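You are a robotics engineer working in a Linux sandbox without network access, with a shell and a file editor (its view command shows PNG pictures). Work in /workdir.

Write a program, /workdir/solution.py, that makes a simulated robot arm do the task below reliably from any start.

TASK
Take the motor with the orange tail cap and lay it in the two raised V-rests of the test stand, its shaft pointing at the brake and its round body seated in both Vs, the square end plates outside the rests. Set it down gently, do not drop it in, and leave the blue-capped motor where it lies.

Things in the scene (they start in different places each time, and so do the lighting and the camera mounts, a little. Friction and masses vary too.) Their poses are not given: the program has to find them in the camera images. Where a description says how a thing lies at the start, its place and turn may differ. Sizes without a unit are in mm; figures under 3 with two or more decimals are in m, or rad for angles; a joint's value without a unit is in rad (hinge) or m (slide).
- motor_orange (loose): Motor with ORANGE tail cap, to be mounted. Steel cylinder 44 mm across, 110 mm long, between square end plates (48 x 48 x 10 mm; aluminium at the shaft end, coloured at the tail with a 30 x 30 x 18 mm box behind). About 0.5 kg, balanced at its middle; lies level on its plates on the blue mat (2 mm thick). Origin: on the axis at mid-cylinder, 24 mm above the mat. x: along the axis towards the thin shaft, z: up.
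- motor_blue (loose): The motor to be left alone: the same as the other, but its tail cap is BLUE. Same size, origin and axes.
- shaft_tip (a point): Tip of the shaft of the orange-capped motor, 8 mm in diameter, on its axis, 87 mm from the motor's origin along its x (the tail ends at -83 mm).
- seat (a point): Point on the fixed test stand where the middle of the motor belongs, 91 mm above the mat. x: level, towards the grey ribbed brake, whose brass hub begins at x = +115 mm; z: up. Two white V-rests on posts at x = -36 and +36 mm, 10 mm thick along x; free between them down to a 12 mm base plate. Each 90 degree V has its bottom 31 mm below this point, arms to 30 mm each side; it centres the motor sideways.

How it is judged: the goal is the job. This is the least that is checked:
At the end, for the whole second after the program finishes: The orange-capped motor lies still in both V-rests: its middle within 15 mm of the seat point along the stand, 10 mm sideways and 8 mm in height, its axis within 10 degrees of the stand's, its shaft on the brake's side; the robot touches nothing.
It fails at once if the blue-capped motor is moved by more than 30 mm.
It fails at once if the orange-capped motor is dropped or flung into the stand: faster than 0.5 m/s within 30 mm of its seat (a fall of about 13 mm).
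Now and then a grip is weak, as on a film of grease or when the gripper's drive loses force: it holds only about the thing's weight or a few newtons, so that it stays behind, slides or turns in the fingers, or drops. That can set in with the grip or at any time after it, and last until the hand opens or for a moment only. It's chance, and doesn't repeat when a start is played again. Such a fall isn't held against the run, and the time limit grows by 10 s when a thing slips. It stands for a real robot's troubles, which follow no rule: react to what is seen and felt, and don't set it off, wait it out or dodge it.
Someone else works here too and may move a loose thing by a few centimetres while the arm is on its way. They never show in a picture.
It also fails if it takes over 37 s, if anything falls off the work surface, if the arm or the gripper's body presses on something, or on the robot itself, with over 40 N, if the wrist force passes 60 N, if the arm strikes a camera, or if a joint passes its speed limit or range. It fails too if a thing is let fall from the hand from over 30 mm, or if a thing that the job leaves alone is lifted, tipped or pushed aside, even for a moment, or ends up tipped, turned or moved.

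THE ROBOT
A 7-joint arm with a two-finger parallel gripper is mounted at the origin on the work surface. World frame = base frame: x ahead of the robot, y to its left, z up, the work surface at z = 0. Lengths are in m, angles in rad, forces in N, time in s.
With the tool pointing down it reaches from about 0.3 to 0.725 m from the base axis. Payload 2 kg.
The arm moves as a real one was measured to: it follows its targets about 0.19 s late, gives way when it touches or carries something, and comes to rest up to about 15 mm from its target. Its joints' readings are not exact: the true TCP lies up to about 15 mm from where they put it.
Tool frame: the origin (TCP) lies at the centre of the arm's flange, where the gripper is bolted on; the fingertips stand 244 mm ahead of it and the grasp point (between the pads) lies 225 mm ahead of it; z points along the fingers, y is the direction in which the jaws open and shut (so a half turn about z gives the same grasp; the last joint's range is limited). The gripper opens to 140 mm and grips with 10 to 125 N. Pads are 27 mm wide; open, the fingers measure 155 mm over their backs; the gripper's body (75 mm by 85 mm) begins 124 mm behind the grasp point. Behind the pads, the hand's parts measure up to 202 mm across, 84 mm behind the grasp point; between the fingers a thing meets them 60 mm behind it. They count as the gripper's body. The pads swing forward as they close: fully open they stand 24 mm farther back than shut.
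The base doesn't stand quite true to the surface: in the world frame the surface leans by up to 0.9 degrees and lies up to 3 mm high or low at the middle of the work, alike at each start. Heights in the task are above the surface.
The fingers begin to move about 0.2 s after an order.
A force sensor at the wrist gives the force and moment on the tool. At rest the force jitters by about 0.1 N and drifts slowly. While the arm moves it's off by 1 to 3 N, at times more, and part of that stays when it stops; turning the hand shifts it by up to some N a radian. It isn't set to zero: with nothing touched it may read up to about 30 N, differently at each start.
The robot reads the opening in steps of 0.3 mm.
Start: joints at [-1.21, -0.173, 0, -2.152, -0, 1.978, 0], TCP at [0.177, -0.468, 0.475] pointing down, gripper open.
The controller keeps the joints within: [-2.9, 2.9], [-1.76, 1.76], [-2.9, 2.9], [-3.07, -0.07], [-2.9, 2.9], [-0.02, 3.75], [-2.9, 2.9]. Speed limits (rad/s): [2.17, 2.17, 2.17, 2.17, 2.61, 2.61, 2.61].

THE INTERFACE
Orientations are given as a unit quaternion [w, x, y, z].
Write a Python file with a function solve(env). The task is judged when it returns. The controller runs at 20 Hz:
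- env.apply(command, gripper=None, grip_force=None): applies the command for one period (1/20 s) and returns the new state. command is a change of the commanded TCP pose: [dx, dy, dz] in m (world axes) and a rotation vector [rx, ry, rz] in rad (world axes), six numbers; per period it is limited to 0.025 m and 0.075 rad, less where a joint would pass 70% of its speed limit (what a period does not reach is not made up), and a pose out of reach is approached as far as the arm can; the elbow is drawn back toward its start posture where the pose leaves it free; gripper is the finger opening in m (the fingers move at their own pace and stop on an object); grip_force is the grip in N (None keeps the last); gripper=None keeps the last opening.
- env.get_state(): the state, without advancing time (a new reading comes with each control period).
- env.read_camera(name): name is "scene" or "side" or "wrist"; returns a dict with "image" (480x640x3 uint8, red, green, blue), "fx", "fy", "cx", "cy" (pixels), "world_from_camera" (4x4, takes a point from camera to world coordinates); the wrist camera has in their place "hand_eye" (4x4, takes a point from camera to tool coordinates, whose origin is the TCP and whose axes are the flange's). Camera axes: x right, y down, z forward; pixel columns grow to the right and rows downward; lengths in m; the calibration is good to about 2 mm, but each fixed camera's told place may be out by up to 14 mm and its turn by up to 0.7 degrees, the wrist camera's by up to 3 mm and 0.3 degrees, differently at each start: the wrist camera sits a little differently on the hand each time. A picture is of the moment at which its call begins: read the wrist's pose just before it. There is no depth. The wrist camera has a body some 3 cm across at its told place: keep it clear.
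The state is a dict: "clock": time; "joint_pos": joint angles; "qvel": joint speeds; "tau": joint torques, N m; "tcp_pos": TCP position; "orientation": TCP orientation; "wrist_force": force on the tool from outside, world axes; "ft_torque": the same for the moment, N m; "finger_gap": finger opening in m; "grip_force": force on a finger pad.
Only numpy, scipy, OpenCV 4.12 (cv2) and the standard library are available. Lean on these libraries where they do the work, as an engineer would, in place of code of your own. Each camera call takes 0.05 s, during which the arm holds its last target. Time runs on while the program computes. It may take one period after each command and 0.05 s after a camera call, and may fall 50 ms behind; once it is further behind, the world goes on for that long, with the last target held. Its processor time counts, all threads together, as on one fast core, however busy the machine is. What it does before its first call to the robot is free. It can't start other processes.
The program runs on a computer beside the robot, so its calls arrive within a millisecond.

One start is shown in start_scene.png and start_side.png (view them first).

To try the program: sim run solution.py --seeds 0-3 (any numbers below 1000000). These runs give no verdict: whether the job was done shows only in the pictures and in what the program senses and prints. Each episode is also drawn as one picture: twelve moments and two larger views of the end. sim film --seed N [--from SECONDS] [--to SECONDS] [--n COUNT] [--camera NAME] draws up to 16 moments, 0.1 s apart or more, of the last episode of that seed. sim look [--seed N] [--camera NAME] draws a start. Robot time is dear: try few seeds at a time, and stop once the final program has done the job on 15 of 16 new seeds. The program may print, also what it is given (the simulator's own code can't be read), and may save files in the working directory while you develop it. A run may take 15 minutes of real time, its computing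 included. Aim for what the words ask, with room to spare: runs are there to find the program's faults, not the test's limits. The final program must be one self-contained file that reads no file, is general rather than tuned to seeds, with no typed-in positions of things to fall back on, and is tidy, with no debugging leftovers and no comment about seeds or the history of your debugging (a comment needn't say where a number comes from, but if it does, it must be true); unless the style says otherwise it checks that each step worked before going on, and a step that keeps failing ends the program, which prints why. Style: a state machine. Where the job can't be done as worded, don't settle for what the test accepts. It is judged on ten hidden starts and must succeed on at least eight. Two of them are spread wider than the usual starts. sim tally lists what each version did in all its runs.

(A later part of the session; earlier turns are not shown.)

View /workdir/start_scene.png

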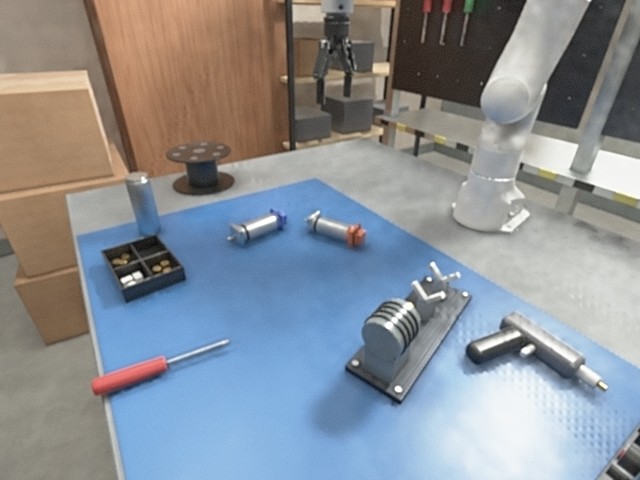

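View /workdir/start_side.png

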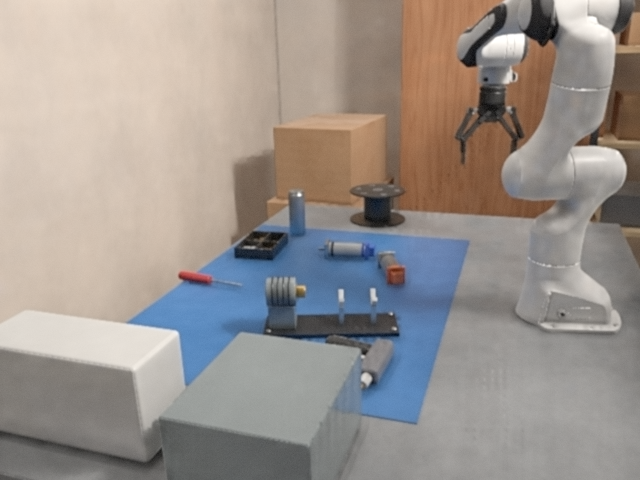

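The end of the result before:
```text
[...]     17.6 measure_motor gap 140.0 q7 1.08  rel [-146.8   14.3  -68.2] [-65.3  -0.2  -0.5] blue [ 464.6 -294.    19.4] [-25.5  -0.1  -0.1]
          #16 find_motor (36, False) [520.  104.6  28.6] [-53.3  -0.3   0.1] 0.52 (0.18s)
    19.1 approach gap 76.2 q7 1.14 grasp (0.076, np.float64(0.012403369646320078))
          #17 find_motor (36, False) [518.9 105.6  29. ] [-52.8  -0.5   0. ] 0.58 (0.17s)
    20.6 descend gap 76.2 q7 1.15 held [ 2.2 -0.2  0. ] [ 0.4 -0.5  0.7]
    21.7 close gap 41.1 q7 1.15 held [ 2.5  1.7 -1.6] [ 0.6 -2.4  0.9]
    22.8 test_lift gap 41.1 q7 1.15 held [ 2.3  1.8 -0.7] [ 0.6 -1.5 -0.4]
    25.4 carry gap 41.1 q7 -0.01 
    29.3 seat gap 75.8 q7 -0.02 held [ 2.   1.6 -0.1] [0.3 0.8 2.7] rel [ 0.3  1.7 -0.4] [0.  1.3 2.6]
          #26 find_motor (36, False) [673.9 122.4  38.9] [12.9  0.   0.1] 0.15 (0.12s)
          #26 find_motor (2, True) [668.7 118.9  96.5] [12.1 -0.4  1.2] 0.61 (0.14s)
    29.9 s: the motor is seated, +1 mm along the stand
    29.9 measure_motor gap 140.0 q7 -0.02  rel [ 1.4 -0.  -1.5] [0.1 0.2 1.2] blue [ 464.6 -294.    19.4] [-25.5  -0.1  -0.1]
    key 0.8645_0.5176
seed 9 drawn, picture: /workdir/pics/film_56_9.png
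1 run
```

```bash
cd /workdir; cat solution.py | sed -n '1,330p'; awk 'length>120{print FILENAME": "FNR}' solution.py
```

```bash
cd /workdir; cat solution.py | sed -n '331,900p'
```

```text
"""Lay the orange-capped motor in the V-rests of the test stand.

The fixed cameras give rough places. Edge models of the stand and the motors, fitted to wrist
pictures, give the exact ones. A state machine (class Job) picks, carries, seats and inspects,
and goes back to an earlier state when a check fails. Units: m, rad, N, s.
"""
import itertools
from collections import Counter, namedtuple

import cv2
import numpy as np
from scipy.ndimage import convolve1d
from scipy.optimize import least_squares
from scipy.spatial import ConvexHull
from scipy.spatial.transform import Rotation

cv2.setNumThreads(1)

MAT_Z = 0.002
LYING_Z = MAT_Z + 0.024          # axis of a motor that lies on the mat
SEAT_Z = MAT_Z + 0.091
GRASP_DEPTH = 0.225              # flange to grasp point
REACH = (0.30, 0.71)


# ---------------------------------------------------------------- geometry

def pose(position, yaw=0.0, pitch=0.0, roll=0.0):
    matrix = np.eye(4)
    matrix[:3, :3] = Rotation.from_euler("ZYX", [yaw, pitch, roll]).as_matrix()
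    matrix[:3, 3] = position
    return matrix


def transform(matrix, points):
    return points @ matrix[:3, :3].T + matrix[:3, 3]


def heading(matrix):
    """Yaw and pitch of a pose's x axis."""
    x, y, z = matrix[:3, 0]
    return np.arctan2(y, x), -np.arctan2(z, np.hypot(x, y))


def wrap(angle):
    return (angle + np.pi) % (2 * np.pi) - np.pi


def prism(x0, x1, section):
    """Corners of a solid with the given (y, z) section that runs along x. Takes mm."""
    return np.array([(x, y, z) for x in (x0, x1) for y, z in section]) / 1000


def box(x0, x1, half_width, z0, z1):
    return prism(x0, x1, [(y, z) for y in (-half_width, half_width) for z in (z0, z1)])


def cylinder(x0, x1, radius, sides=20):
    angles = np.arange(sides) * 2 * np.pi / sides
    return prism(x0, x1, radius * np.c_[np.cos(angles), np.sin(angles)])


class Model:
    """A rigid thing made of convex solids, with points sampled along their edges."""

    def __init__(self, solids, spacing):
        self.solids = solids
        planes, samples = [], []
        for corners in solids:
            hull = ConvexHull(corners)
            planes.append(np.unique(hull.equations.round(6), axis=0))
            for i, neighbours in enumerate(hull.neighbors):
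                for j in neighbours[neighbours > i]:
                    first, second = hull.equations[[i, j], :3]
                    if first @ second > 0.999:
                        continue
                    a, b = corners[np.intersect1d(hull.simplices[i], hull.simplices[j])]
                    length = np.linalg.norm(b - a)
                    count = max(1, round(length / spacing))
                    samples += [(a + (b - a) * (k + 0.5) / count, (b - a) / length, first, second)
                                for k in range(count)]
        self.planes = np.vstack(planes)
        self.starts = np.cumsum([0] + [len(p) for p in planes[:-1]])
        self.points, self.tangents, *self.faces = np.array(samples).transpose(1, 0, 2)
        self.sharp = (self.faces[0] * self.faces[1]).sum(1) < 0.8

    def hides(self, points, eye):
        """Which points a solid hides from the eye (all in the model's frame)."""
        height = points @ self.planes[:, :3].T + self.planes[:, 3] + 0.0004
        rate = (eye - points) @ self.planes[:, :3].T
        crossing = -height / np.where(rate == 0, 1e-12, rate)
        enter = np.maximum.reduceat(np.where(rate < 0, crossing, 0), self.starts, axis=1)
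        leave = np.minimum.reduceat(np.where(rate >= 0, crossing, 1), self.starts, axis=1)
        return (np.maximum(enter, 0) < np.minimum(leave, 1)).any(1)

    def edges(self, eye):
        """Points and tangents of the creases and outlines that show from the eye."""
        sight = eye - self.points
        front = [(sight * face).sum(1) > 0 for face in self.faces]
        end_on = abs((sight * self.tangents).sum(1)) > 0.93 * np.linalg.norm(sight, axis=1)
        shown = np.flatnonzero(((front[0] != front[1]) | (front[0] & self.sharp)) & ~end_on)
        shown = shown[~self.hides(self.points[shown], eye)]
        return self.points[shown], self.tangents[shown]

    def clearance(self, at, points):
        """Lower bound of the distance from world points to the model at the given pose."""
        height = transform(np.linalg.inv(at), points) @ self.planes[:, :3].T + self.planes[:, 3]
        return np.maximum.reduceat(height, self.starts, axis=1).min()


def v_arm(x, side):
    section = [(0, -31), (24.5, -6.5), (30, -12), (5.5, -36.5)]
    return prism(x - 5, x + 5, [(side * y, z) for y, z in section])


CAP_SOLIDS = 3                   # the motor's first solids are the coloured ones
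MOTOR = Model([box(-83, -65, 15, -15, 15), box(-65, -55, 24, -24, 24), cylinder(-55, -46, 22.4),
               cylinder(-46, 38.5, 22), cylinder(38.5, 45, 22.2), cylinder(45, 55, 22),
               box(55, 65, 24, -24, 24), cylinder(65, 87, 4, 8)], spacing=0.004)
STAND = Model([box(-88.5, 209.5, 49.3, -91, -79), box(137.5, 197.5, 25, -79, -25),
               cylinder(115, 136, 13, 12), cylinder(136, 200, 32)]
              + [box(x - 5, x + 5, 13, -79, -42) for x in (-36, 36)]
              + [v_arm(x, side) for x in (-36, 36) for side in (-1, 1)], spacing=0.006)


def hand_solids(gap):
    """Convex solids around the palm, the finger links and the pads, in the tool frame."""
    inner, tip = 500 * gap, 244 - 24 * (gap / 0.14) ** 2
    solids = [box(-38, 38, 45, 55, 66), box(-19, 19, 45, 66, 92)]
    for side in (-1, 1):
        pad = [(y, z) for y in (inner, inner + 9) for z in (tip - 70, tip)]
        links = [(10, 100), (inner + 2, tip - 62), (inner + 42, tip - 62), (inner + 48, 120), (65, 80)]
        solids += [prism(-half, half, [(side * y, z) for y, z in section])
                   for half, section in ((14, pad), (19, links))]
    return solids


# ---------------------------------------------------------------- vision

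Fit = namedtuple("Fit", "pose score")
LEVEL = np.array([0.03, 0.03, 0.015, 0.02, 0.02, 0.3])   # how far a fit may stray: x y z, rx ry rz
LOOSE = np.array([0.03, 0.03, 0.03, 0.3, 0.3, 0.3])


def edge_field(image):
    """Cosine and sine of twice the gradient's direction, fading out where the contrast is low."""
    gx, gy = (cv2.Sobel(image, cv2.CV_32F, *order, scale=1 / 8) for order in ((1, 0), (0, 1)))
    xx, yy, xy = (cv2.transform(p, np.ones((1, 3))) for p in (gx * gx, gy * gy, gx * gy))
    strength = xx + yy + 0.035 ** 2
    return cv2.merge([(xx - yy) / strength, 2 * xy / strength])


class View:
    """One picture with its calibration. For the wrist camera, the hand is masked out."""

    def __init__(self, shot, tool=None, gap=None):
        self.tool = tool
        self.camera = shot["world_from_camera"] if tool is None else tool @ shot["hand_eye"]
        self.eye = self.camera[:3, 3]
        self.intrinsics = np.array([[shot["fx"], 0, shot["cx"]], [0, shot["fy"], shot["cy"]], [0, 0, 1]])
        self.projection = self.intrinsics @ np.linalg.inv(self.camera)[:3]
        image = cv2.GaussianBlur(shot["image"].astype(np.float32), (0, 0), 0.9)
        self.red_clipped = image[..., 0] > 240
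        self.image = image / np.percentile(image[::8, ::8].max(2), 75)
        self.clear = np.ones(image.shape[:2], np.uint8)
        if tool is not None:
            for corners in hand_solids(gap):
                self.fill(self.clear, transform(tool, corners), 0)
        self.edge_field = edge_field(self.image) * self.clear[..., None]

    def project(self, points):
        pixels = points @ self.projection[:, :3].T + self.projection[:, 3]
        return pixels[..., :2] / np.maximum(pixels[..., 2:], 1e-3)

    def on_plane(self, pixel, z):
        ray = self.camera[:3, :3] @ np.linalg.solve(self.intrinsics, [*pixel, 1])
        return self.eye + ray * (z - self.eye[2]) / min(ray[2], -1e-6)

    def fill(self, canvas, corners, value, origin=(0, 0)):
        outline = cv2.convexHull(np.round((self.project(corners) - origin) * 16).astype(np.int32))
        cv2.fillConvexPoly(canvas, outline, value, shift=4)

    def cap_mask(self, colour):
        hue, saturation, value = cv2.split(cv2.cvtColor(self.image, cv2.COLOR_RGB2HSV))
        magenta = cv2.transform(self.image, np.array([[1.0, -2, 1]])) / (value + 0.05)
        if colour == "blue":
            return self.clear & ((hue > 219) & (hue < 250) & (saturation > 0.42) & (magenta > 0.12))
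        plain = (hue < 30) & (saturation > 0.22) & (magenta > 0.06)
        overexposed = self.red_clipped & (hue < 55) & (saturation > 0.18)
        return self.clear & (plain | overexposed)

    def shows_mat(self, points):
        """Whether the picture has the mat's blue at each point. Takes rows of points."""
        red, _, blue = np.moveaxis(sample(self.image, self.project(points)), 2, 0)
        return blue - red > 0.15 * blue + 0.02

    def from_above(self, layer, z, corner, cell, size):
        """A picture layer resampled on a level grid at height z."""
        grid = np.array([[cell, 0, corner[0]], [0, cell, corner[1]], [0, 0, z], [0, 0, 1]])
        return cv2.warpPerspective(layer, self.projection @ grid, size,
                                   flags=cv2.INTER_LINEAR | cv2.WARP_INVERSE_MAP)

    def edges(self, model, at, cover=None):
        """Model points that show, with their image normals. cover: (model, pose) of a thing in front."""
        points, tangents = model.edges(transform(np.linalg.inv(at), self.eye))
        world = transform(at, points)
        pixels = self.project(world)
        along = self.project(transform(at, points + 0.001 * tangents)) - pixels
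        normals = along[:, ::-1] * (1, -1) / (np.linalg.norm(along, axis=1, keepdims=True) + 1e-9)
        shown = sample(self.clear, pixels[None])[0] > 0
        if cover:
            local = np.linalg.inv(cover[1])
            shown &= ~cover[0].hides(transform(local, world), transform(local, self.eye))
        return points[shown], normals[shown]


def sample(layer, pixels):
    return cv2.remap(layer, pixels.astype(np.float32), None, cv2.INTER_LINEAR)


def edge_scores(view, field, model, at, shifts=((0, 0, 0),), cover=None):
    """How well the picture's edges bear out the model (at most 1), for each shift of the pose."""
    points, normals = view.edges(model, at, cover)
    if len(points) < 25:
        return np.zeros(len(shifts))
    found = sample(field, view.project(transform(at, points) + np.asarray(shifts)[:, None]))
    nx, ny = normals.T
    return (found[..., 0] * (nx * nx - ny * ny) + found[..., 1] * 2 * nx * ny).mean(1)


def nudged(at, step):
    moved = at.copy()
    moved[:3, :3] = at[:3, :3] @ cv2.Rodrigues(step[3:])[0]
    moved[:3, 3] += step[:3]
    return moved


def refine(view, model, guess, spread, cover=None):
    """Fit the model's edges to the nearest strong edges in the picture."""
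    step = np.zeros(6)
    for radius in (6, 4, 3, 2):
        at = nudged(guess, step)
        points, normals = view.edges(model, at, cover)
        if len(points) < 25:
            return Fit(guess, 0.0)
        pixels = view.project(transform(at, points))
        offsets = np.arange(-radius - 1, radius + 1.1, 0.5)
        profile = sample(view.image, pixels[:, None] + offsets[:, None] * normals[:, None])
        contrast = np.linalg.norm(profile[:, 2:] - profile[:, :-2], axis=2)
        left, middle, right = contrast[:, :-2], contrast[:, 1:-1], contrast[:, 2:]
        offsets = offsets[2:-2]
        merit = (np.minimum(middle, 0.15) * np.exp(-(offsets / radius) ** 2)
                 * ((middle >= left) & (middle > right) & (middle > 0.03)))
        best = merit.argmax(1)
        peak = np.arange(len(best)), best
        between = 0.25 * (right - left)[peak] / np.maximum((2 * middle - left - right)[peak], 1e-6)
        target = (pixels * normals).sum(1) + offsets[best] + between
        weight = np.sqrt(merit[peak] / 0.15)

        def residuals(trial):
            error = (view.project(transform(nudged(guess, trial), points)) * normals).sum(1) - target
            softened = np.arcsinh(error * 4 / radius) * radius / 4
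            return np.r_[weight * softened, 2 * trial / spread]

        step = least_squares(residuals, step, x_scale=spread, method="lm", ftol=1e-3).x
    at = nudged(guess, step)
    return Fit(at, edge_scores(view, view.edge_field, model, at, cover=cover)[0])


def ranked(fits):
    return sorted(fits, key=lambda fit: -fit.score)


def best_shift(view, field, model, at, shifts):
    scores = edge_scores(view, field, model, at, shifts)
    return Fit(pose(shifts[scores.argmax()]) @ at, scores.max())


def best_fit(fits):
    return max(fits, key=lambda fit: fit.score, default=Fit(None, 0.0))


def stand_near(view, guess, span):
    """Search a span around a rough pose of the stand, then fit it."""
    field = cv2.GaussianBlur(view.edge_field, (0, 0), 1.5)
    steps = np.arange(-span, span + 0.001, 0.003)
    shifts = np.array(list(itertools.product(steps, steps, [0])))
    trials = [best_shift(view, field, STAND, pose(guess[:3, 3], heading(guess)[0] + turn), shifts)
              for turn in np.arange(-3, 4) * 0.035]
    return refine(view, STAND, best_fit(trials).pose, LEVEL)


def find_stand(view):
    """Match the outline of the base plate over the whole table; the full model then decides."""
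    cell, corner, size, half = 0.005, np.array([0.0, -0.6]), (190, 250), 46
    plan = edge_field(view.from_above(view.image, MAT_Z + 0.008, corner, cell, size))
    plan *= cv2.erode(view.from_above(view.clear, MAT_Z + 0.008, corner, cell, size), None)[..., None]
    plan = cv2.GaussianBlur(plan, (0, 0), 1.0)
    x, y = np.meshgrid(*(start + cell * np.arange(count) for start, count in zip(corner, size)))
    in_reach = np.uint8(abs(np.hypot(x, y) - np.mean(REACH) - 0.04) < 0.26)
    plates = []
    for yaw in np.radians(np.arange(0, 180, 5)):
        shape = np.zeros((2 * half + 1, 2 * half + 1, 3), np.uint8)
        outline = transform(pose([0, 0, 0], yaw), box(-150, 150, 50, 0, 0))[:, :2] / cell + half
        cv2.fillConvexPoly(shape, cv2.convexHull(np.int32(outline * 16)), (255,) * 3, cv2.LINE_AA, 4)
        template = edge_field(cv2.GaussianBlur(np.float32(shape) / 1000, (0, 0), 0.8))
        match = cv2.matchTemplate(cv2.copyMakeBorder(plan, *[half] * 4, cv2.BORDER_CONSTANT), template, cv2.TM_CCORR)
        _, score, _, spot = cv2.minMaxLoc(match, in_reach)
        plates.append(Fit(pose([*(corner + cell * np.array(spot)), SEAT_Z], yaw), score))
    field = cv2.GaussianBlur(view.edge_field, (0, 0), 1.5)
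    slides = np.array(list(itertools.product(np.arange(-0.15, 0.03, 0.004), np.arange(-3, 4) * 0.004, [0])))
    trials = []
    for plate in ranked(plates)[:8]:
        for turn in (0, np.pi):
            at = plate.pose @ pose([0, 0, 0], turn)
            trials.append(best_shift(view, field, STAND, at, slides @ at[:3, :3].T))
    return best_fit(stand_near(view, trial.pose, 0.009) for trial in ranked(trials)[:2])


class Cap:
    """A coloured patch of a picture that may be a motor's tail cap."""

    def __init__(self, view, mask):
        self.view = view
        x, y, w, h = cv2.boundingRect(mask)
        margin = max(w, h)
        self.origin = np.array([max(x - margin, 0), max(y - margin, 0)])
        window = np.s_[self.origin[1]:y + h + margin, self.origin[0]:x + w + margin]
        self.mask, self.clear = mask[window], view.clear[window]
        self.centre, self.area = self.measure(self.mask)
solution.py: 540
```

```text

    def measure(self, mask):
        moments = cv2.moments(mask)
        area = max(moments["m00"], 1)
        return self.origin + np.array([moments["m10"], moments["m01"]]) / area, area

    def expected(self, at):
        """The patch that a motor at this pose would show."""
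        canvas = np.zeros_like(self.mask)
        eye_x = transform(np.linalg.inv(at), self.view.eye)[0]
        distance = [max(s[0, 0] - eye_x, eye_x - s[-1, 0]) for s in MOTOR.solids]
        for i in np.argsort(distance)[::-1]:
            self.view.fill(canvas, transform(at, MOTOR.solids[i]), int(i < CAP_SOLIDS), self.origin)
        return canvas & self.clear

    def overlap(self, at):
        expected = self.expected(at)
        return (expected & self.mask).sum() / (expected | self.mask).sum()

    def explain(self, at, keep_height):
        """Shift a motor pose, unturned, so that its cap covers this patch."""
        view, at = self.view, at.copy()
        cap = transform(at, np.array([-0.064, 0, 0]))
        goal = view.on_plane(self.centre, cap[2])
        for _ in range(1 if keep_height else 2):
            at[:3, 3] += goal - cap
            cap = goal
            centre, area = self.measure(self.expected(at))
            goal = view.on_plane(view.project(cap) + self.centre - centre, cap[2])
            if not keep_height:
                goal = view.eye + (goal - view.eye) * np.sqrt(area / self.area)
        at[:3, 3] += goal - cap
        return at


def find_caps(view, colour):
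    """Patches of the colour that lie over the robot's work area and are about the size of a cap."""
    mask = cv2.morphologyEx(view.cap_mask(colour), cv2.MORPH_OPEN, np.ones((2, 2)))
    _, labels, stats, centres = cv2.connectedComponentsWithStats(cv2.dilate(mask, np.ones((5, 5))))
    caps = []
    for label in 1 + np.argsort(-stats[1:, cv2.CC_STAT_AREA]):
        spot = view.on_plane(centres[label], LYING_Z)
        size = np.sqrt(stats[label, cv2.CC_STAT_AREA]) * np.linalg.norm(spot - view.eye) / view.intrinsics[0, 0]
        if spot[0] > 0.1 and np.hypot(*spot[:2]) < 0.82 and 0.018 < size < 0.16:
            caps.append(Cap(view, mask & (labels == label)))
    return caps[:3]


def motor_near(view, field, guess, spread):
    """Try small turns about the cap and shifts across and along the line of sight, then fit."""
    level = spread is LEVEL
    pivot = np.array([-0.06, 0, 0])
    sight = transform(guess, pivot) - view.eye
    pixel = np.linalg.norm(sight) / view.intrinsics[0, 0]
    depths = np.arange(-1, 2) * 0.02 if level else np.arange(-4, 5) * 0.02
    shifts = np.array([view.camera[:3, :2] @ across * pixel + depth * sight
                       for across in itertools.product((-2, 0, 2), repeat=2) for depth in depths])
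    turns = itertools.product(np.arange(-2, 3) * (0.04 if level else 0.055), (0,) if level else (-0.1, 0, 0.1))
    about = pose(transform(guess, pivot), heading(guess)[0])
    arm = np.linalg.inv(about) @ guess
    starts = [best_shift(view, field, MOTOR, about @ pose([0, 0, 0], *turn) @ arm, shifts) for turn in turns]
    return refine(view, MOTOR, best_fit(starts).pose, spread)


def find_motor(view, colour, guesses, spread=LEVEL):
    """Best motor pose over the caps in view. Guesses give turn and height; the cap gives the place."""
    field = cv2.GaussianBlur(view.edge_field, (0, 0), 1.5)
    trials = []
    for cap, guess in itertools.product(find_caps(view, colour), guesses):
        at = cap.explain(guess, keep_height=spread is LEVEL)
        trials.append((cap.overlap(at) * edge_scores(view, field, MOTOR, at)[0], cap, at))
    trials.sort(key=lambda trial: -trial[0])
    fits = []
    for _, cap, at in trials[:3 if spread is LEVEL else 6]:
        fit = motor_near(view, field, at, spread)
        fits.append(Fit(fit.pose, fit.score * cap.overlap(fit.pose)))
    return best_fit(fits)


def track_motor(view, guesses):
    """Best fit of the orange motor close to one of the expected poses, or else turned as one of them."""
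    fits = []
    for cap, guess in itertools.product(find_caps(view, "orange"), guesses):
        if cap.overlap(guess) > 0.2:
            for start in (guess, cap.explain(guess, keep_height=True)):
                fit = refine(view, MOTOR, start, LOOSE)
                fits.append(Fit(fit.pose, fit.score * cap.overlap(fit.pose)))
    return best_fit(fits + [find_motor(view, "orange", guesses, LOOSE)])


ON_THE_MAT = [pose([0, 0, LYING_Z], yaw) for yaw in np.radians(range(0, 360, 10))]
FALLEN = [pose([0, 0, 0.06], yaw, pitch, roll) for yaw in np.radians(range(0, 360, 15))
          for pitch in (-0.6, -0.3, 0, 0.3, 0.6) for roll in (0, np.pi / 4)]


# ---------------------------------------------------------------- motion

PERIOD = 0.05
LAG = 4                          # periods by which the arm follows its target
HAND_IN_TOOL = pose([0, 0, GRASP_DEPTH], roll=np.pi)
TOOL_IN_HAND = np.linalg.inv(HAND_IN_TOOL)
TURN_SPEED = 1.35
FREE_TWIST = 2.8                 # past this the last joint runs out and the elbow must swing, slowly


def raised(at, height):
    return pose([0, 0, height]) @ at


def level_above(at, z):
    """A level pose over the given one, with the same heading, drawn into the arm's reach."""
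    radius = np.hypot(*at[:2, 3])
    return pose([*(at[:2, 3] * np.clip(radius, *REACH) / radius), z], heading(at)[0])


class Arm:
    """Moves the hand frame: at the grasp point, z up, and so the frame of a well-held motor."""

    def __init__(self, env):
        self.env = env
        self.state = env.get_state()
        self.opening, self.grip = 0.14, 60.0

    @property
    def tool(self):
        matrix = pose(self.state["tcp_pos"])
        matrix[:3, :3] = Rotation.from_quat(self.state["orientation"], scalar_first=True).as_matrix()
        return matrix

    @property
    def hand(self):
        return self.tool @ HAND_IN_TOOL

    @property
    def gap(self):
        return self.state["finger_gap"]

    def step(self, command=(0,) * 6):
        self.state = self.env.apply(np.array(command, float), gripper=self.opening, grip_force=self.grip)

    def wait(self, seconds):
        for _ in range(round(seconds / PERIOD)):
            self.step()

    def look(self, camera="wrist"):
        self.state = self.env.get_state()
        shot = self.env.read_camera(camera)
        return View(shot, self.tool, self.gap) if camera == "wrist" else View(shot)

    def set_fingers(self, opening):
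        """Order an opening and wait until the fingers have stopped."""
        self.opening = opening
        self.wait(0.3)
        for _ in range(30):
            before = self.gap
            self.wait(0.1)
            if abs(self.gap - before) < 0.0007:
                break

    def upward_force(self):
        """A function that tells how much the upward force on the hand has grown since now."""
        readings = []
        for _ in range(3):
            self.step()
            readings.append(self.state["wrist_force"][2])
        return lambda: self.state["wrist_force"][2] - np.mean(readings)

    def plan(self, waypoints, speed):
        """Hand poses, one per period, on a smoothed path from here through the waypoints."""
        nodes = np.array([[*at[:3, 3], *Rotation.from_matrix(at[:3, :3]).as_euler("ZYX")]
                          for at in (self.hand, *waypoints)])
        azimuth = np.arctan2(nodes[:, 1], nodes[:, 0])
        twist = wrap(azimuth - nodes[:, 3])      # about the last joint's angle
        twist[0] += 2 * np.pi * round((self.state["joint_pos"][6] - twist[0]) / (2 * np.pi))
        for i in range(1, len(twist)):
            nearest = twist[i - 1] + wrap(twist[i] - twist[i - 1])
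            twist[i] = nearest if abs(nearest) < np.pi + 0.2 else twist[i]
        nodes[:, 3] = azimuth - twist
        path = np.vstack([np.linspace(a, b, 30) for a, b in zip(nodes, nodes[1:])])
        change = np.diff(path, axis=0)
        overturn = np.maximum(abs(np.arctan2(path[:, 1], path[:, 0]) - path[:, 3]), FREE_TWIST)
        times = np.r_[0, np.cumsum(np.max([
            np.linalg.norm(change[:, :3], axis=1) / speed, abs(change[:, 3]) / TURN_SPEED,
            np.linalg.norm(change[:, 4:], axis=1) / 0.6, np.diff(overturn) / 0.3], axis=0) + 1e-6)]
        window = np.hanning(13 if times[-1] > 0.7 else 9)
        margin = (len(window) // 2 - 1) * PERIOD
        ticks = np.arange(-margin, times[-1] + margin + PERIOD, PERIOD)
        path = np.array([np.interp(ticks, times, column) for column in path.T]).T
        path = convolve1d(path, window / window.sum(), axis=0, mode="nearest")
        return [pose(row[:3], *row[3:]) for row in path]

    def move(self, *waypoints, speed=0.45, tolerance=0.02, stop=lambda: False, steer=lambda: True):
        """Follow a path and come to rest. Returns False if stop() cut it short.

        While the hand moves slowly and steer() allows, sag and friction are steered out.
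        """
        path = self.plan(waypoints, speed)
        last, hand = len(path) - 1, self.hand
        for tick in range(1, last + 30):
            before, now, due, due_next = (path[np.clip(tick - back, 0, last)] for back in (1, 0, LAG + 1, LAG))
            still = np.linalg.norm((self.hand - hand)[:3, 3]) < min(4 * tolerance, 0.02) * PERIOD
            hand = self.hand
            error = due[:3, 3] - hand[:3, 3]
            turn = Rotation.from_matrix(due[:3, :3] @ hand[:3, :3].T).as_rotvec()
            if tick > last + LAG and still and np.linalg.norm(error) < tolerance and np.linalg.norm(turn) < 0.05:
                break
            command = np.r_[(now @ TOOL_IN_HAND - before @ TOOL_IN_HAND)[:3, 3],
                            Rotation.from_matrix(now[:3, :3] @ before[:3, :3].T).as_rotvec()]
            travel = due_next[:3, 3] - due[:3, 3]
            if steer() and np.linalg.norm(travel) < 0.15 * PERIOD and np.allclose(due[:3, :3], due_next[:3, :3], atol=0.01):
                error -= travel * (error @ travel) / (travel @ travel + 1e-8)
                turn *= max(0, 1 - 0.012 / (np.linalg.norm(turn) + 1e-9))
                command += 0.13 * np.r_[error + np.cross(turn, GRASP_DEPTH * hand[:3, 2]), turn]
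            self.step(command)
            if stop():
                return False
        return True


# ---------------------------------------------------------------- planning

TRAVEL_Z = 0.18                  # the fingertips or a held motor clear the brake at this height
MOTOR_WIDTH = 0.044
MAX_OFF_CENTRE = 0.012           # held farther from its middle, the pads would meet a rest


def finger_points(opening):
    """Points of the space that the open fingers sweep on their way down, in the hand frame."""
    inner = opening / 2
    pads = itertools.product((-0.014, -0.007, 0, 0.007, 0.014), (inner, inner + 0.009), np.arange(-0.016, 0.1, 0.008))
    links = itertools.product((-0.019, 0, 0.019), inner + np.arange(5) * 0.011, np.arange(0.045, 0.12, 0.01))
    points = np.array([*pads, *links])
    return np.vstack([points, points * (1, -1, 1)])


def plan_grasp(motor, obstacles):
    """Hand pose and opening, at the motor's middle if the fingers have room there, and that room."""
    yaw, pitch = heading(motor)
    options = []
    for opening in (0.076, 0.068, 0.060, 0.054):
        fingers = finger_points(opening)
        for offset in (0, -0.004, 0.004, -0.008, 0.008, -0.018, 0.018, -0.028, 0.028):
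            hand = pose(transform(motor, np.array([offset, 0, 0])), yaw, np.clip(pitch, -0.5, 0.5))
            room = min(model.clearance(at, transform(hand, fingers)) for model, at in obstacles)
            merit = min(room, 0.012) + 0.25 * (opening - MOTOR_WIDTH) - 0.2 * abs(offset)
            merit -= 0.02 * (room < 0.004) + 0.008 * (abs(offset) > MAX_OFF_CENTRE)
            options.append((merit, hand, opening, room))
            if room > 0.012:
                break
    return max(options, key=lambda option: option[0])[1:]


def plan_route(start, goal, keep_off):
    """Via point of a short way between two places that passes over few of the keep_off points."""
    vias = np.array([radius * np.array([np.cos(angle), np.sin(angle)]) for radius in np.arange(0.33, 0.66, 0.03)
                     for angle in np.arange(-1, 1, 0.06)] + [(start + goal) / 2])
    cost = 0
    for end in (start, goal):
        leg = np.linspace(end, vias, 12)
        distance = np.linalg.norm(leg[:, :, None] - keep_off, axis=3).min(2)
        risk = (np.clip(1 - distance / 0.17, 0, 1) ** 2).mean(0)
        cost = cost + np.linalg.norm(vias - end, axis=1) * (1 + 25 * risk)
    return vias[cost.argmin()]


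def plan_free_spot(view, motor, obstacles):
    """The nearest pose on bare mat with room for the motor and the fingers, or None."""
    steps = np.arange(-8, 9) * 0.025
    spots = [pose([*(motor[:2, 3] + step), LYING_Z], heading(motor)[0])
             for step in sorted(itertools.product(steps, steps), key=np.linalg.norm)]
    footprint = np.array(list(itertools.product(np.linspace(-0.11, 0.11, 15), np.linspace(-0.07, 0.07, 11), [-0.02])))
    bare = view.shows_mat(np.array([transform(spot, footprint) for spot in spots])).mean(1) > 0.98
    for spot in itertools.compress(spots, bare):
        if (0.35 < np.hypot(*spot[:2, 3]) < 0.68
                and all(model.clearance(at, transform(spot, footprint)) > 0.01 for model, at in obstacles)):
            return spot
    return None


# ---------------------------------------------------------------- the job

GOOD_STAND = 0.38                # least scores of fits that are believed
ROUGH_MOTOR, GOOD_MOTOR, SURE_MOTOR = 0.05, 0.28, 0.45
SEARCH_POSES = [pose([0.55 * np.cos(angle), 0.55 * np.sin(angle), 0.26], angle) for angle in (-0.45, 0.0, 0.45)]
MAX_VISITS = 6


def has_shifted(before, after):
    """Whether two poses of the motor in the hand differ by more than the fits' scatter."""
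    return np.linalg.norm((after - before)[:3, 3]) > 0.007 or after[:3, 0] @ before[:3, 0] < np.cos(0.13)


class GiveUp(Exception):
    """The job can't go on; the message says why."""


class Job:
    """Each state is a method that does one step, checks it and returns the next state."""

    def __init__(self, env):
        self.arm = Arm(env)
        self.stand = self.motor = self.blue = None   # world poses, as last seen
        self.held = None                             # the motor's pose in the hand frame
        self.held_gap = None
        self.first_spot = None                       # where the motor first lay
        self.overview = None                         # the scene camera's first picture
        self.trouble = "none"

    def run(self):
        visits = Counter()
        state = self.survey
        while state:
            visits[state.__name__] += 1
            if visits[state.__name__] > MAX_VISITS:
                raise GiveUp(f"step '{state.__name__}' keeps coming back; last trouble: {self.trouble}")
            state = state()

    def retry(self, trouble, state):
        self.trouble = trouble
        print(f"{self.arm.state['clock']:.1f} s: {trouble}; going on with '{state.__name__}'")
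        return state

    # ---- sensing

    def see_motor(self, view):
        """Update the pose of the loose orange motor from a wrist view. False if it isn't made out."""
        fit = find_motor(view, "orange", ON_THE_MAT)
        if fit.pose is None:
            return False
        if fit.score < GOOD_MOTOR or STAND.clearance(self.stand, transform(fit.pose, MOTOR.points)) < 0.01:
            fit = best_fit([fit, track_motor(view, [at for at in (self.motor, self.stand) if at is not None])])
            if fit.score < SURE_MOTOR:
                fit = best_fit([fit, find_motor(view, "orange", FALLEN, LOOSE)])
        if fit.score >= GOOD_MOTOR:
            self.motor = fit.pose
        return fit.score >= GOOD_MOTOR

    def see_blue(self, views, least=0.15):
        fit = best_fit(find_motor(view, "blue", ON_THE_MAT) for view in views)
        if fit.score > least:
            self.blue = fit.pose

    def check_held(self):
        """Update the motor's pose in the hand, if the picture is clear. False if the motor is gone."""
        view = self.arm.look()
        hand = self.arm.hand
        if self.dropped():
            return False
        fit = track_motor(view, [hand @ self.held])
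        if fit.score < SURE_MOTOR:
            turned = [hand @ pose([0, 0, 0], 0, pitch) @ self.held for pitch in np.arange(-1.2, 1.3, 0.15)]
            fit = best_fit([fit, find_motor(view, "orange", turned, LOOSE)])
        if fit.score >= GOOD_MOTOR:
            self.held = np.linalg.inv(hand) @ fit.pose
        self.motor = hand @ self.held
        return not self.dropped() and MOTOR.clearance(self.held, np.zeros((1, 3))) < 0.005

    def slip_watch(self):
        """A stop condition for moves: the fingers have shut, or a glance shows the motor shifted."""
        ticks = itertools.count(1)

        def slipped():
            if self.dropped() or next(ticks) % 10:
                return self.dropped()
            view = self.arm.look()
            fit = refine(view, MOTOR, self.arm.hand @ self.held, LOOSE)
            return fit.score < GOOD_MOTOR or has_shifted(self.held, np.linalg.inv(self.arm.hand) @ fit.pose)
        return slipped

    def dropped(self):
        return self.arm.gap < self.held_gap - 0.006

    def obstacles(self):
        return [(STAND, self.stand)] + ([] if self.blue is None else [(MOTOR, self.blue)])

    def off_seat(self):
        """The motor's offset from the seat in the stand's frame, and the angle between their axes."""
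        relative = np.linalg.inv(self.stand) @ self.motor
        return relative[:3, 3], np.arccos(np.clip(relative[0, 0], -1, 1))

    def hand_for(self, target):
        """The hand pose that lays the held motor level along the target's x axis."""
        yaw, pitch = heading(self.held)
        hand = pose([0, 0, 0], heading(target)[0] - yaw, np.clip(-pitch, -0.6, 0.6) if abs(pitch) > 0.05 else 0)
        hand[:3, 3] = target[:3, 3] - hand[:3, :3] @ self.held[:3, 3]
        return hand

    def fits_between_rests(self):
        """Whether the pads, as they now hold the motor, can go down between the rests."""
        return abs(np.linalg.inv(self.held)[0, 3]) < MAX_OFF_CENTRE and abs(heading(self.held)[1]) < 0.35

    def carry_to(self, target, stop):
        """Carry the motor to just over the target, keeping off the blue motor and the brake."""
        hand, hover = self.arm.hand, raised(self.hand_for(target), 0.038)
        start, goal = (raised(at, TRAVEL_Z - at[2, 3]) for at in (hand, hover))
        keep_off = [transform(self.stand, np.array([0.2, 0, 0]))]
        if self.blue is not None:
            keep_off += [transform(self.blue, np.array([x, 0, 0])) for x in (-0.06, 0, 0.06)]
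        distance = np.linalg.norm((goal - start)[:2, 3])
        way = [start, goal, hover] if distance > 0.02 else [hover]
        if distance > 0.15:
            via = plan_route(start[:2, 3], goal[:2, 3], np.array(keep_off)[:, :2])
            twists = [wrap(np.arctan2(at[1, 3], at[0, 3]) - heading(at)[0]) for at in (start, goal)]
            twists[0] += 2 * np.pi * round((self.arm.state["joint_pos"][6] - twists[0]) / (2 * np.pi))
            legs = [np.linalg.norm(via - at[:2, 3]) for at in (goal, start)]
            way.insert(1, pose([*via, TRAVEL_Z], np.arctan2(via[1], via[0]) - np.average(twists, weights=legs)))
        return self.arm.move(*way, speed=0.35, tolerance=0.005, stop=stop)

    def touch_down(self, target, speed):
        """Lower the motor onto the target until the support carries its weight."""
        push = self.arm.upward_force()
        self.arm.move(raised(self.hand_for(target), -0.028), speed=speed, tolerance=1,
                      stop=lambda: push() > 5.5 or self.dropped(), steer=lambda: push() < 2.5)
        self.arm.wait(0.15)

    # ---- states

    def survey(self):
        """Rough places of the stand and the motors, from the fixed cameras."""
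        views = [self.arm.look(camera) for camera in ("scene", "side")]
        for view in views:
            fit = find_stand(view)
            if fit.score > GOOD_STAND:
                self.stand = fit.pose
                break
        fit = best_fit(find_motor(view, "orange", ON_THE_MAT) for view in views)
        self.motor = fit.pose if fit.score > ROUGH_MOTOR else None
        self.overview = views[0]
        self.see_blue(views, ROUGH_MOTOR)
        if self.stand is None:
            return self.retry("the fixed cameras don't show the stand", self.search_stand)
        return self.measure_stand

    def search_stand(self):
        for place in SEARCH_POSES[1:] + SEARCH_POSES[:1]:
            self.arm.move(place)
            fit = find_stand(self.arm.look())
            if fit.score > GOOD_STAND:
                self.stand = fit.pose
                return self.measure_stand
        raise GiveUp("the test stand is nowhere to be seen")

    def measure_stand(self):
        self.arm.move(level_above(self.stand @ pose([0.03, 0, 0]), 0.2))
        fit = stand_near(self.arm.look(), pose([*self.stand[:2, 3], SEAT_Z], heading(self.stand)[0]), 0.045)
        if fit.score < GOOD_STAND:
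            return self.retry("the stand is not where it seemed", self.search_stand)
        self.stand = fit.pose
        return self.search_motor if self.motor is None else self.measure_motor

    def search_motor(self):
        """Look for the motor with open fingers: from here, with the scene camera, then over the table."""
        self.arm.opening = 0.14
        self.arm.move(raised(self.arm.hand, 0.23 - self.arm.hand[2, 3]), speed=0.25)
        if self.see_motor(self.arm.look()):
            return self.measure_motor
        fit = find_motor(self.arm.look("scene"), "orange", ON_THE_MAT)
        if fit.score > ROUGH_MOTOR:
            self.arm.move(level_above(fit.pose, 0.23))
            if self.see_motor(self.arm.look()):
                return self.measure_motor
        for place in sorted(SEARCH_POSES, key=lambda at: np.linalg.norm(at[:3, 3] - self.arm.hand[:3, 3])):
            self.arm.move(place)
            if self.see_motor(self.arm.look()):
                return self.measure_motor
        raise GiveUp("the orange-capped motor is nowhere to be seen")

    def measure_motor(self):
        self.arm.opening = 0.14
        self.arm.move(level_above(self.motor, TRAVEL_Z))
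        view = self.arm.look()
        if not self.see_motor(view):
            return self.retry("the motor is not where it seemed", self.search_motor)
        self.see_blue([view])
        if self.first_spot is None:
            self.first_spot = self.motor
        offset, angle = self.off_seat()
        if (abs(offset) < (0.011, 0.006, 0.014)).all() and angle < 0.09:
            print(f"{self.arm.state['clock']:.1f} s: the motor is seated, {1000 * offset[0]:+.0f} mm along the stand")
            return None
        return self.approach

    def approach(self):
        """Bring the fingertips just over the motor and see that it is still there."""
        grasp, self.arm.opening, _ = plan_grasp(self.motor, self.obstacles())
        hover = grasp @ pose([0, 0, 0.065])
        way = [hover]
        if np.linalg.norm((hover - self.arm.hand)[:2, 3]) > 0.02 or hover[:3, 0] @ self.arm.hand[:3, 0] < 0.98:
            way.insert(0, raised(hover, max(self.arm.hand[2, 3] - hover[2, 3], 0)))
        self.arm.move(*way, speed=0.3, tolerance=0.006)
        if not self.see_motor(self.arm.look()):
            return self.retry("lost sight of the motor", self.search_motor)
        shift = np.linalg.inv(grasp) @ plan_grasp(self.motor, self.obstacles())[0]
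        if np.linalg.norm(shift[:2, 3]) > 0.01 or abs(heading(shift)[0]) > 0.1:
            return self.retry("the motor has moved", self.approach)
        return self.descend

    def descend(self):
        grasp, self.arm.opening, room = plan_grasp(self.motor, self.obstacles())
        if room < -0.003:
            raise GiveUp("there is no room for the fingers beside the motor")
        push = self.arm.upward_force()
        arrived = self.arm.move(grasp @ pose([0, 0, 0.05]), grasp @ pose([0, 0, 0.001]),
                                speed=0.1, tolerance=0.003, stop=lambda: push() > 7)
        if arrived and self.see_motor(self.arm.look()):
            self.held = np.linalg.inv(self.arm.hand) @ self.motor
            shift = np.linalg.inv(grasp) @ plan_grasp(self.motor, self.obstacles())[0]
            if abs(shift[0, 3]) < 0.008 and abs(self.held[1, 3]) < 0.008 and abs(heading(self.held)[0]) < 0.15:
                return self.close
        self.arm.move(grasp @ pose([0, 0, 0.07]), speed=0.15)
        self.see_motor(self.arm.look())
        return self.retry("the fingers are not around the motor as planned", self.approach)

    def close(self):
        for opening in np.arange(MOTOR_WIDTH + 0.008, MOTOR_WIDTH - 0.006, -0.0015):   # meet it slowly
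            self.arm.opening = opening
            self.arm.step()
        self.arm.set_fingers(0.0)
        self.held_gap = self.arm.gap
        if abs(self.held_gap - MOTOR_WIDTH) > 0.008 or not self.check_held():
            return self.retry("the fingers did not close on the motor's body", self.let_go)
        return self.test_lift

    def test_lift(self):
        """Lift a little, and see whether the motor keeps its place in the fingers."""
        start, before = self.arm.hand, self.held
        self.arm.move(raised(start, 0.04), speed=0.1, stop=self.dropped)
        if not self.check_held():
            return self.retry("the motor stayed behind", self.let_go)
        if has_shifted(before, self.held):
            self.touch_down(start @ before, 0.05)
            return self.retry("the motor slides in the fingers", self.let_go)
        return self.carry if self.fits_between_rests() else self.put_down

    def carry(self):
        before = self.held
        if self.carry_to(self.stand, self.slip_watch()):
            return self.seat
        self.arm.wait(0.3)
        if not self.check_held():
            return self.retry("the motor fell on the way", self.let_go)
        if np.linalg.norm(self.off_seat()[0][:2]) < 0.1:
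            return self.seat
        if has_shifted(before, self.held):
            return self.retry("the motor shifts in the fingers", self.put_down)
        return self.carry

    def seat(self):
        """Line the held motor up over the rests and lower it in."""
        if not self.check_held():
            return self.retry("the motor fell out of the hand", self.let_go)
        if not self.fits_between_rests():
            return self.retry("the motor has shifted in the fingers", self.put_down)
        offset, angle = self.off_seat()
        if np.linalg.norm(offset[:2]) > 0.006 or offset[2] > 0.055 or angle > 0.09:
            self.carry_to(self.stand, self.dropped)
        self.touch_down(self.stand, 0.03)
        felt_height = (self.arm.hand @ self.held)[2, 3] - self.stand[2, 3]
        if not self.check_held():
            return self.retry("the motor slid out over the rests", self.let_go)
        if min(felt_height, self.off_seat()[0][2]) > 0.011:
            self.arm.move(raised(self.arm.hand, 0.035), speed=0.1, stop=self.dropped)
            return self.retry("the motor did not go down into the Vs", self.seat)
        self.release()
        return self.measure_motor

    def put_down(self):
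        """Lay a badly held motor on the mat, to grasp it anew."""
        spot = plan_free_spot(self.overview, self.motor, self.obstacles())
        spot = self.first_spot if spot is None else spot
```

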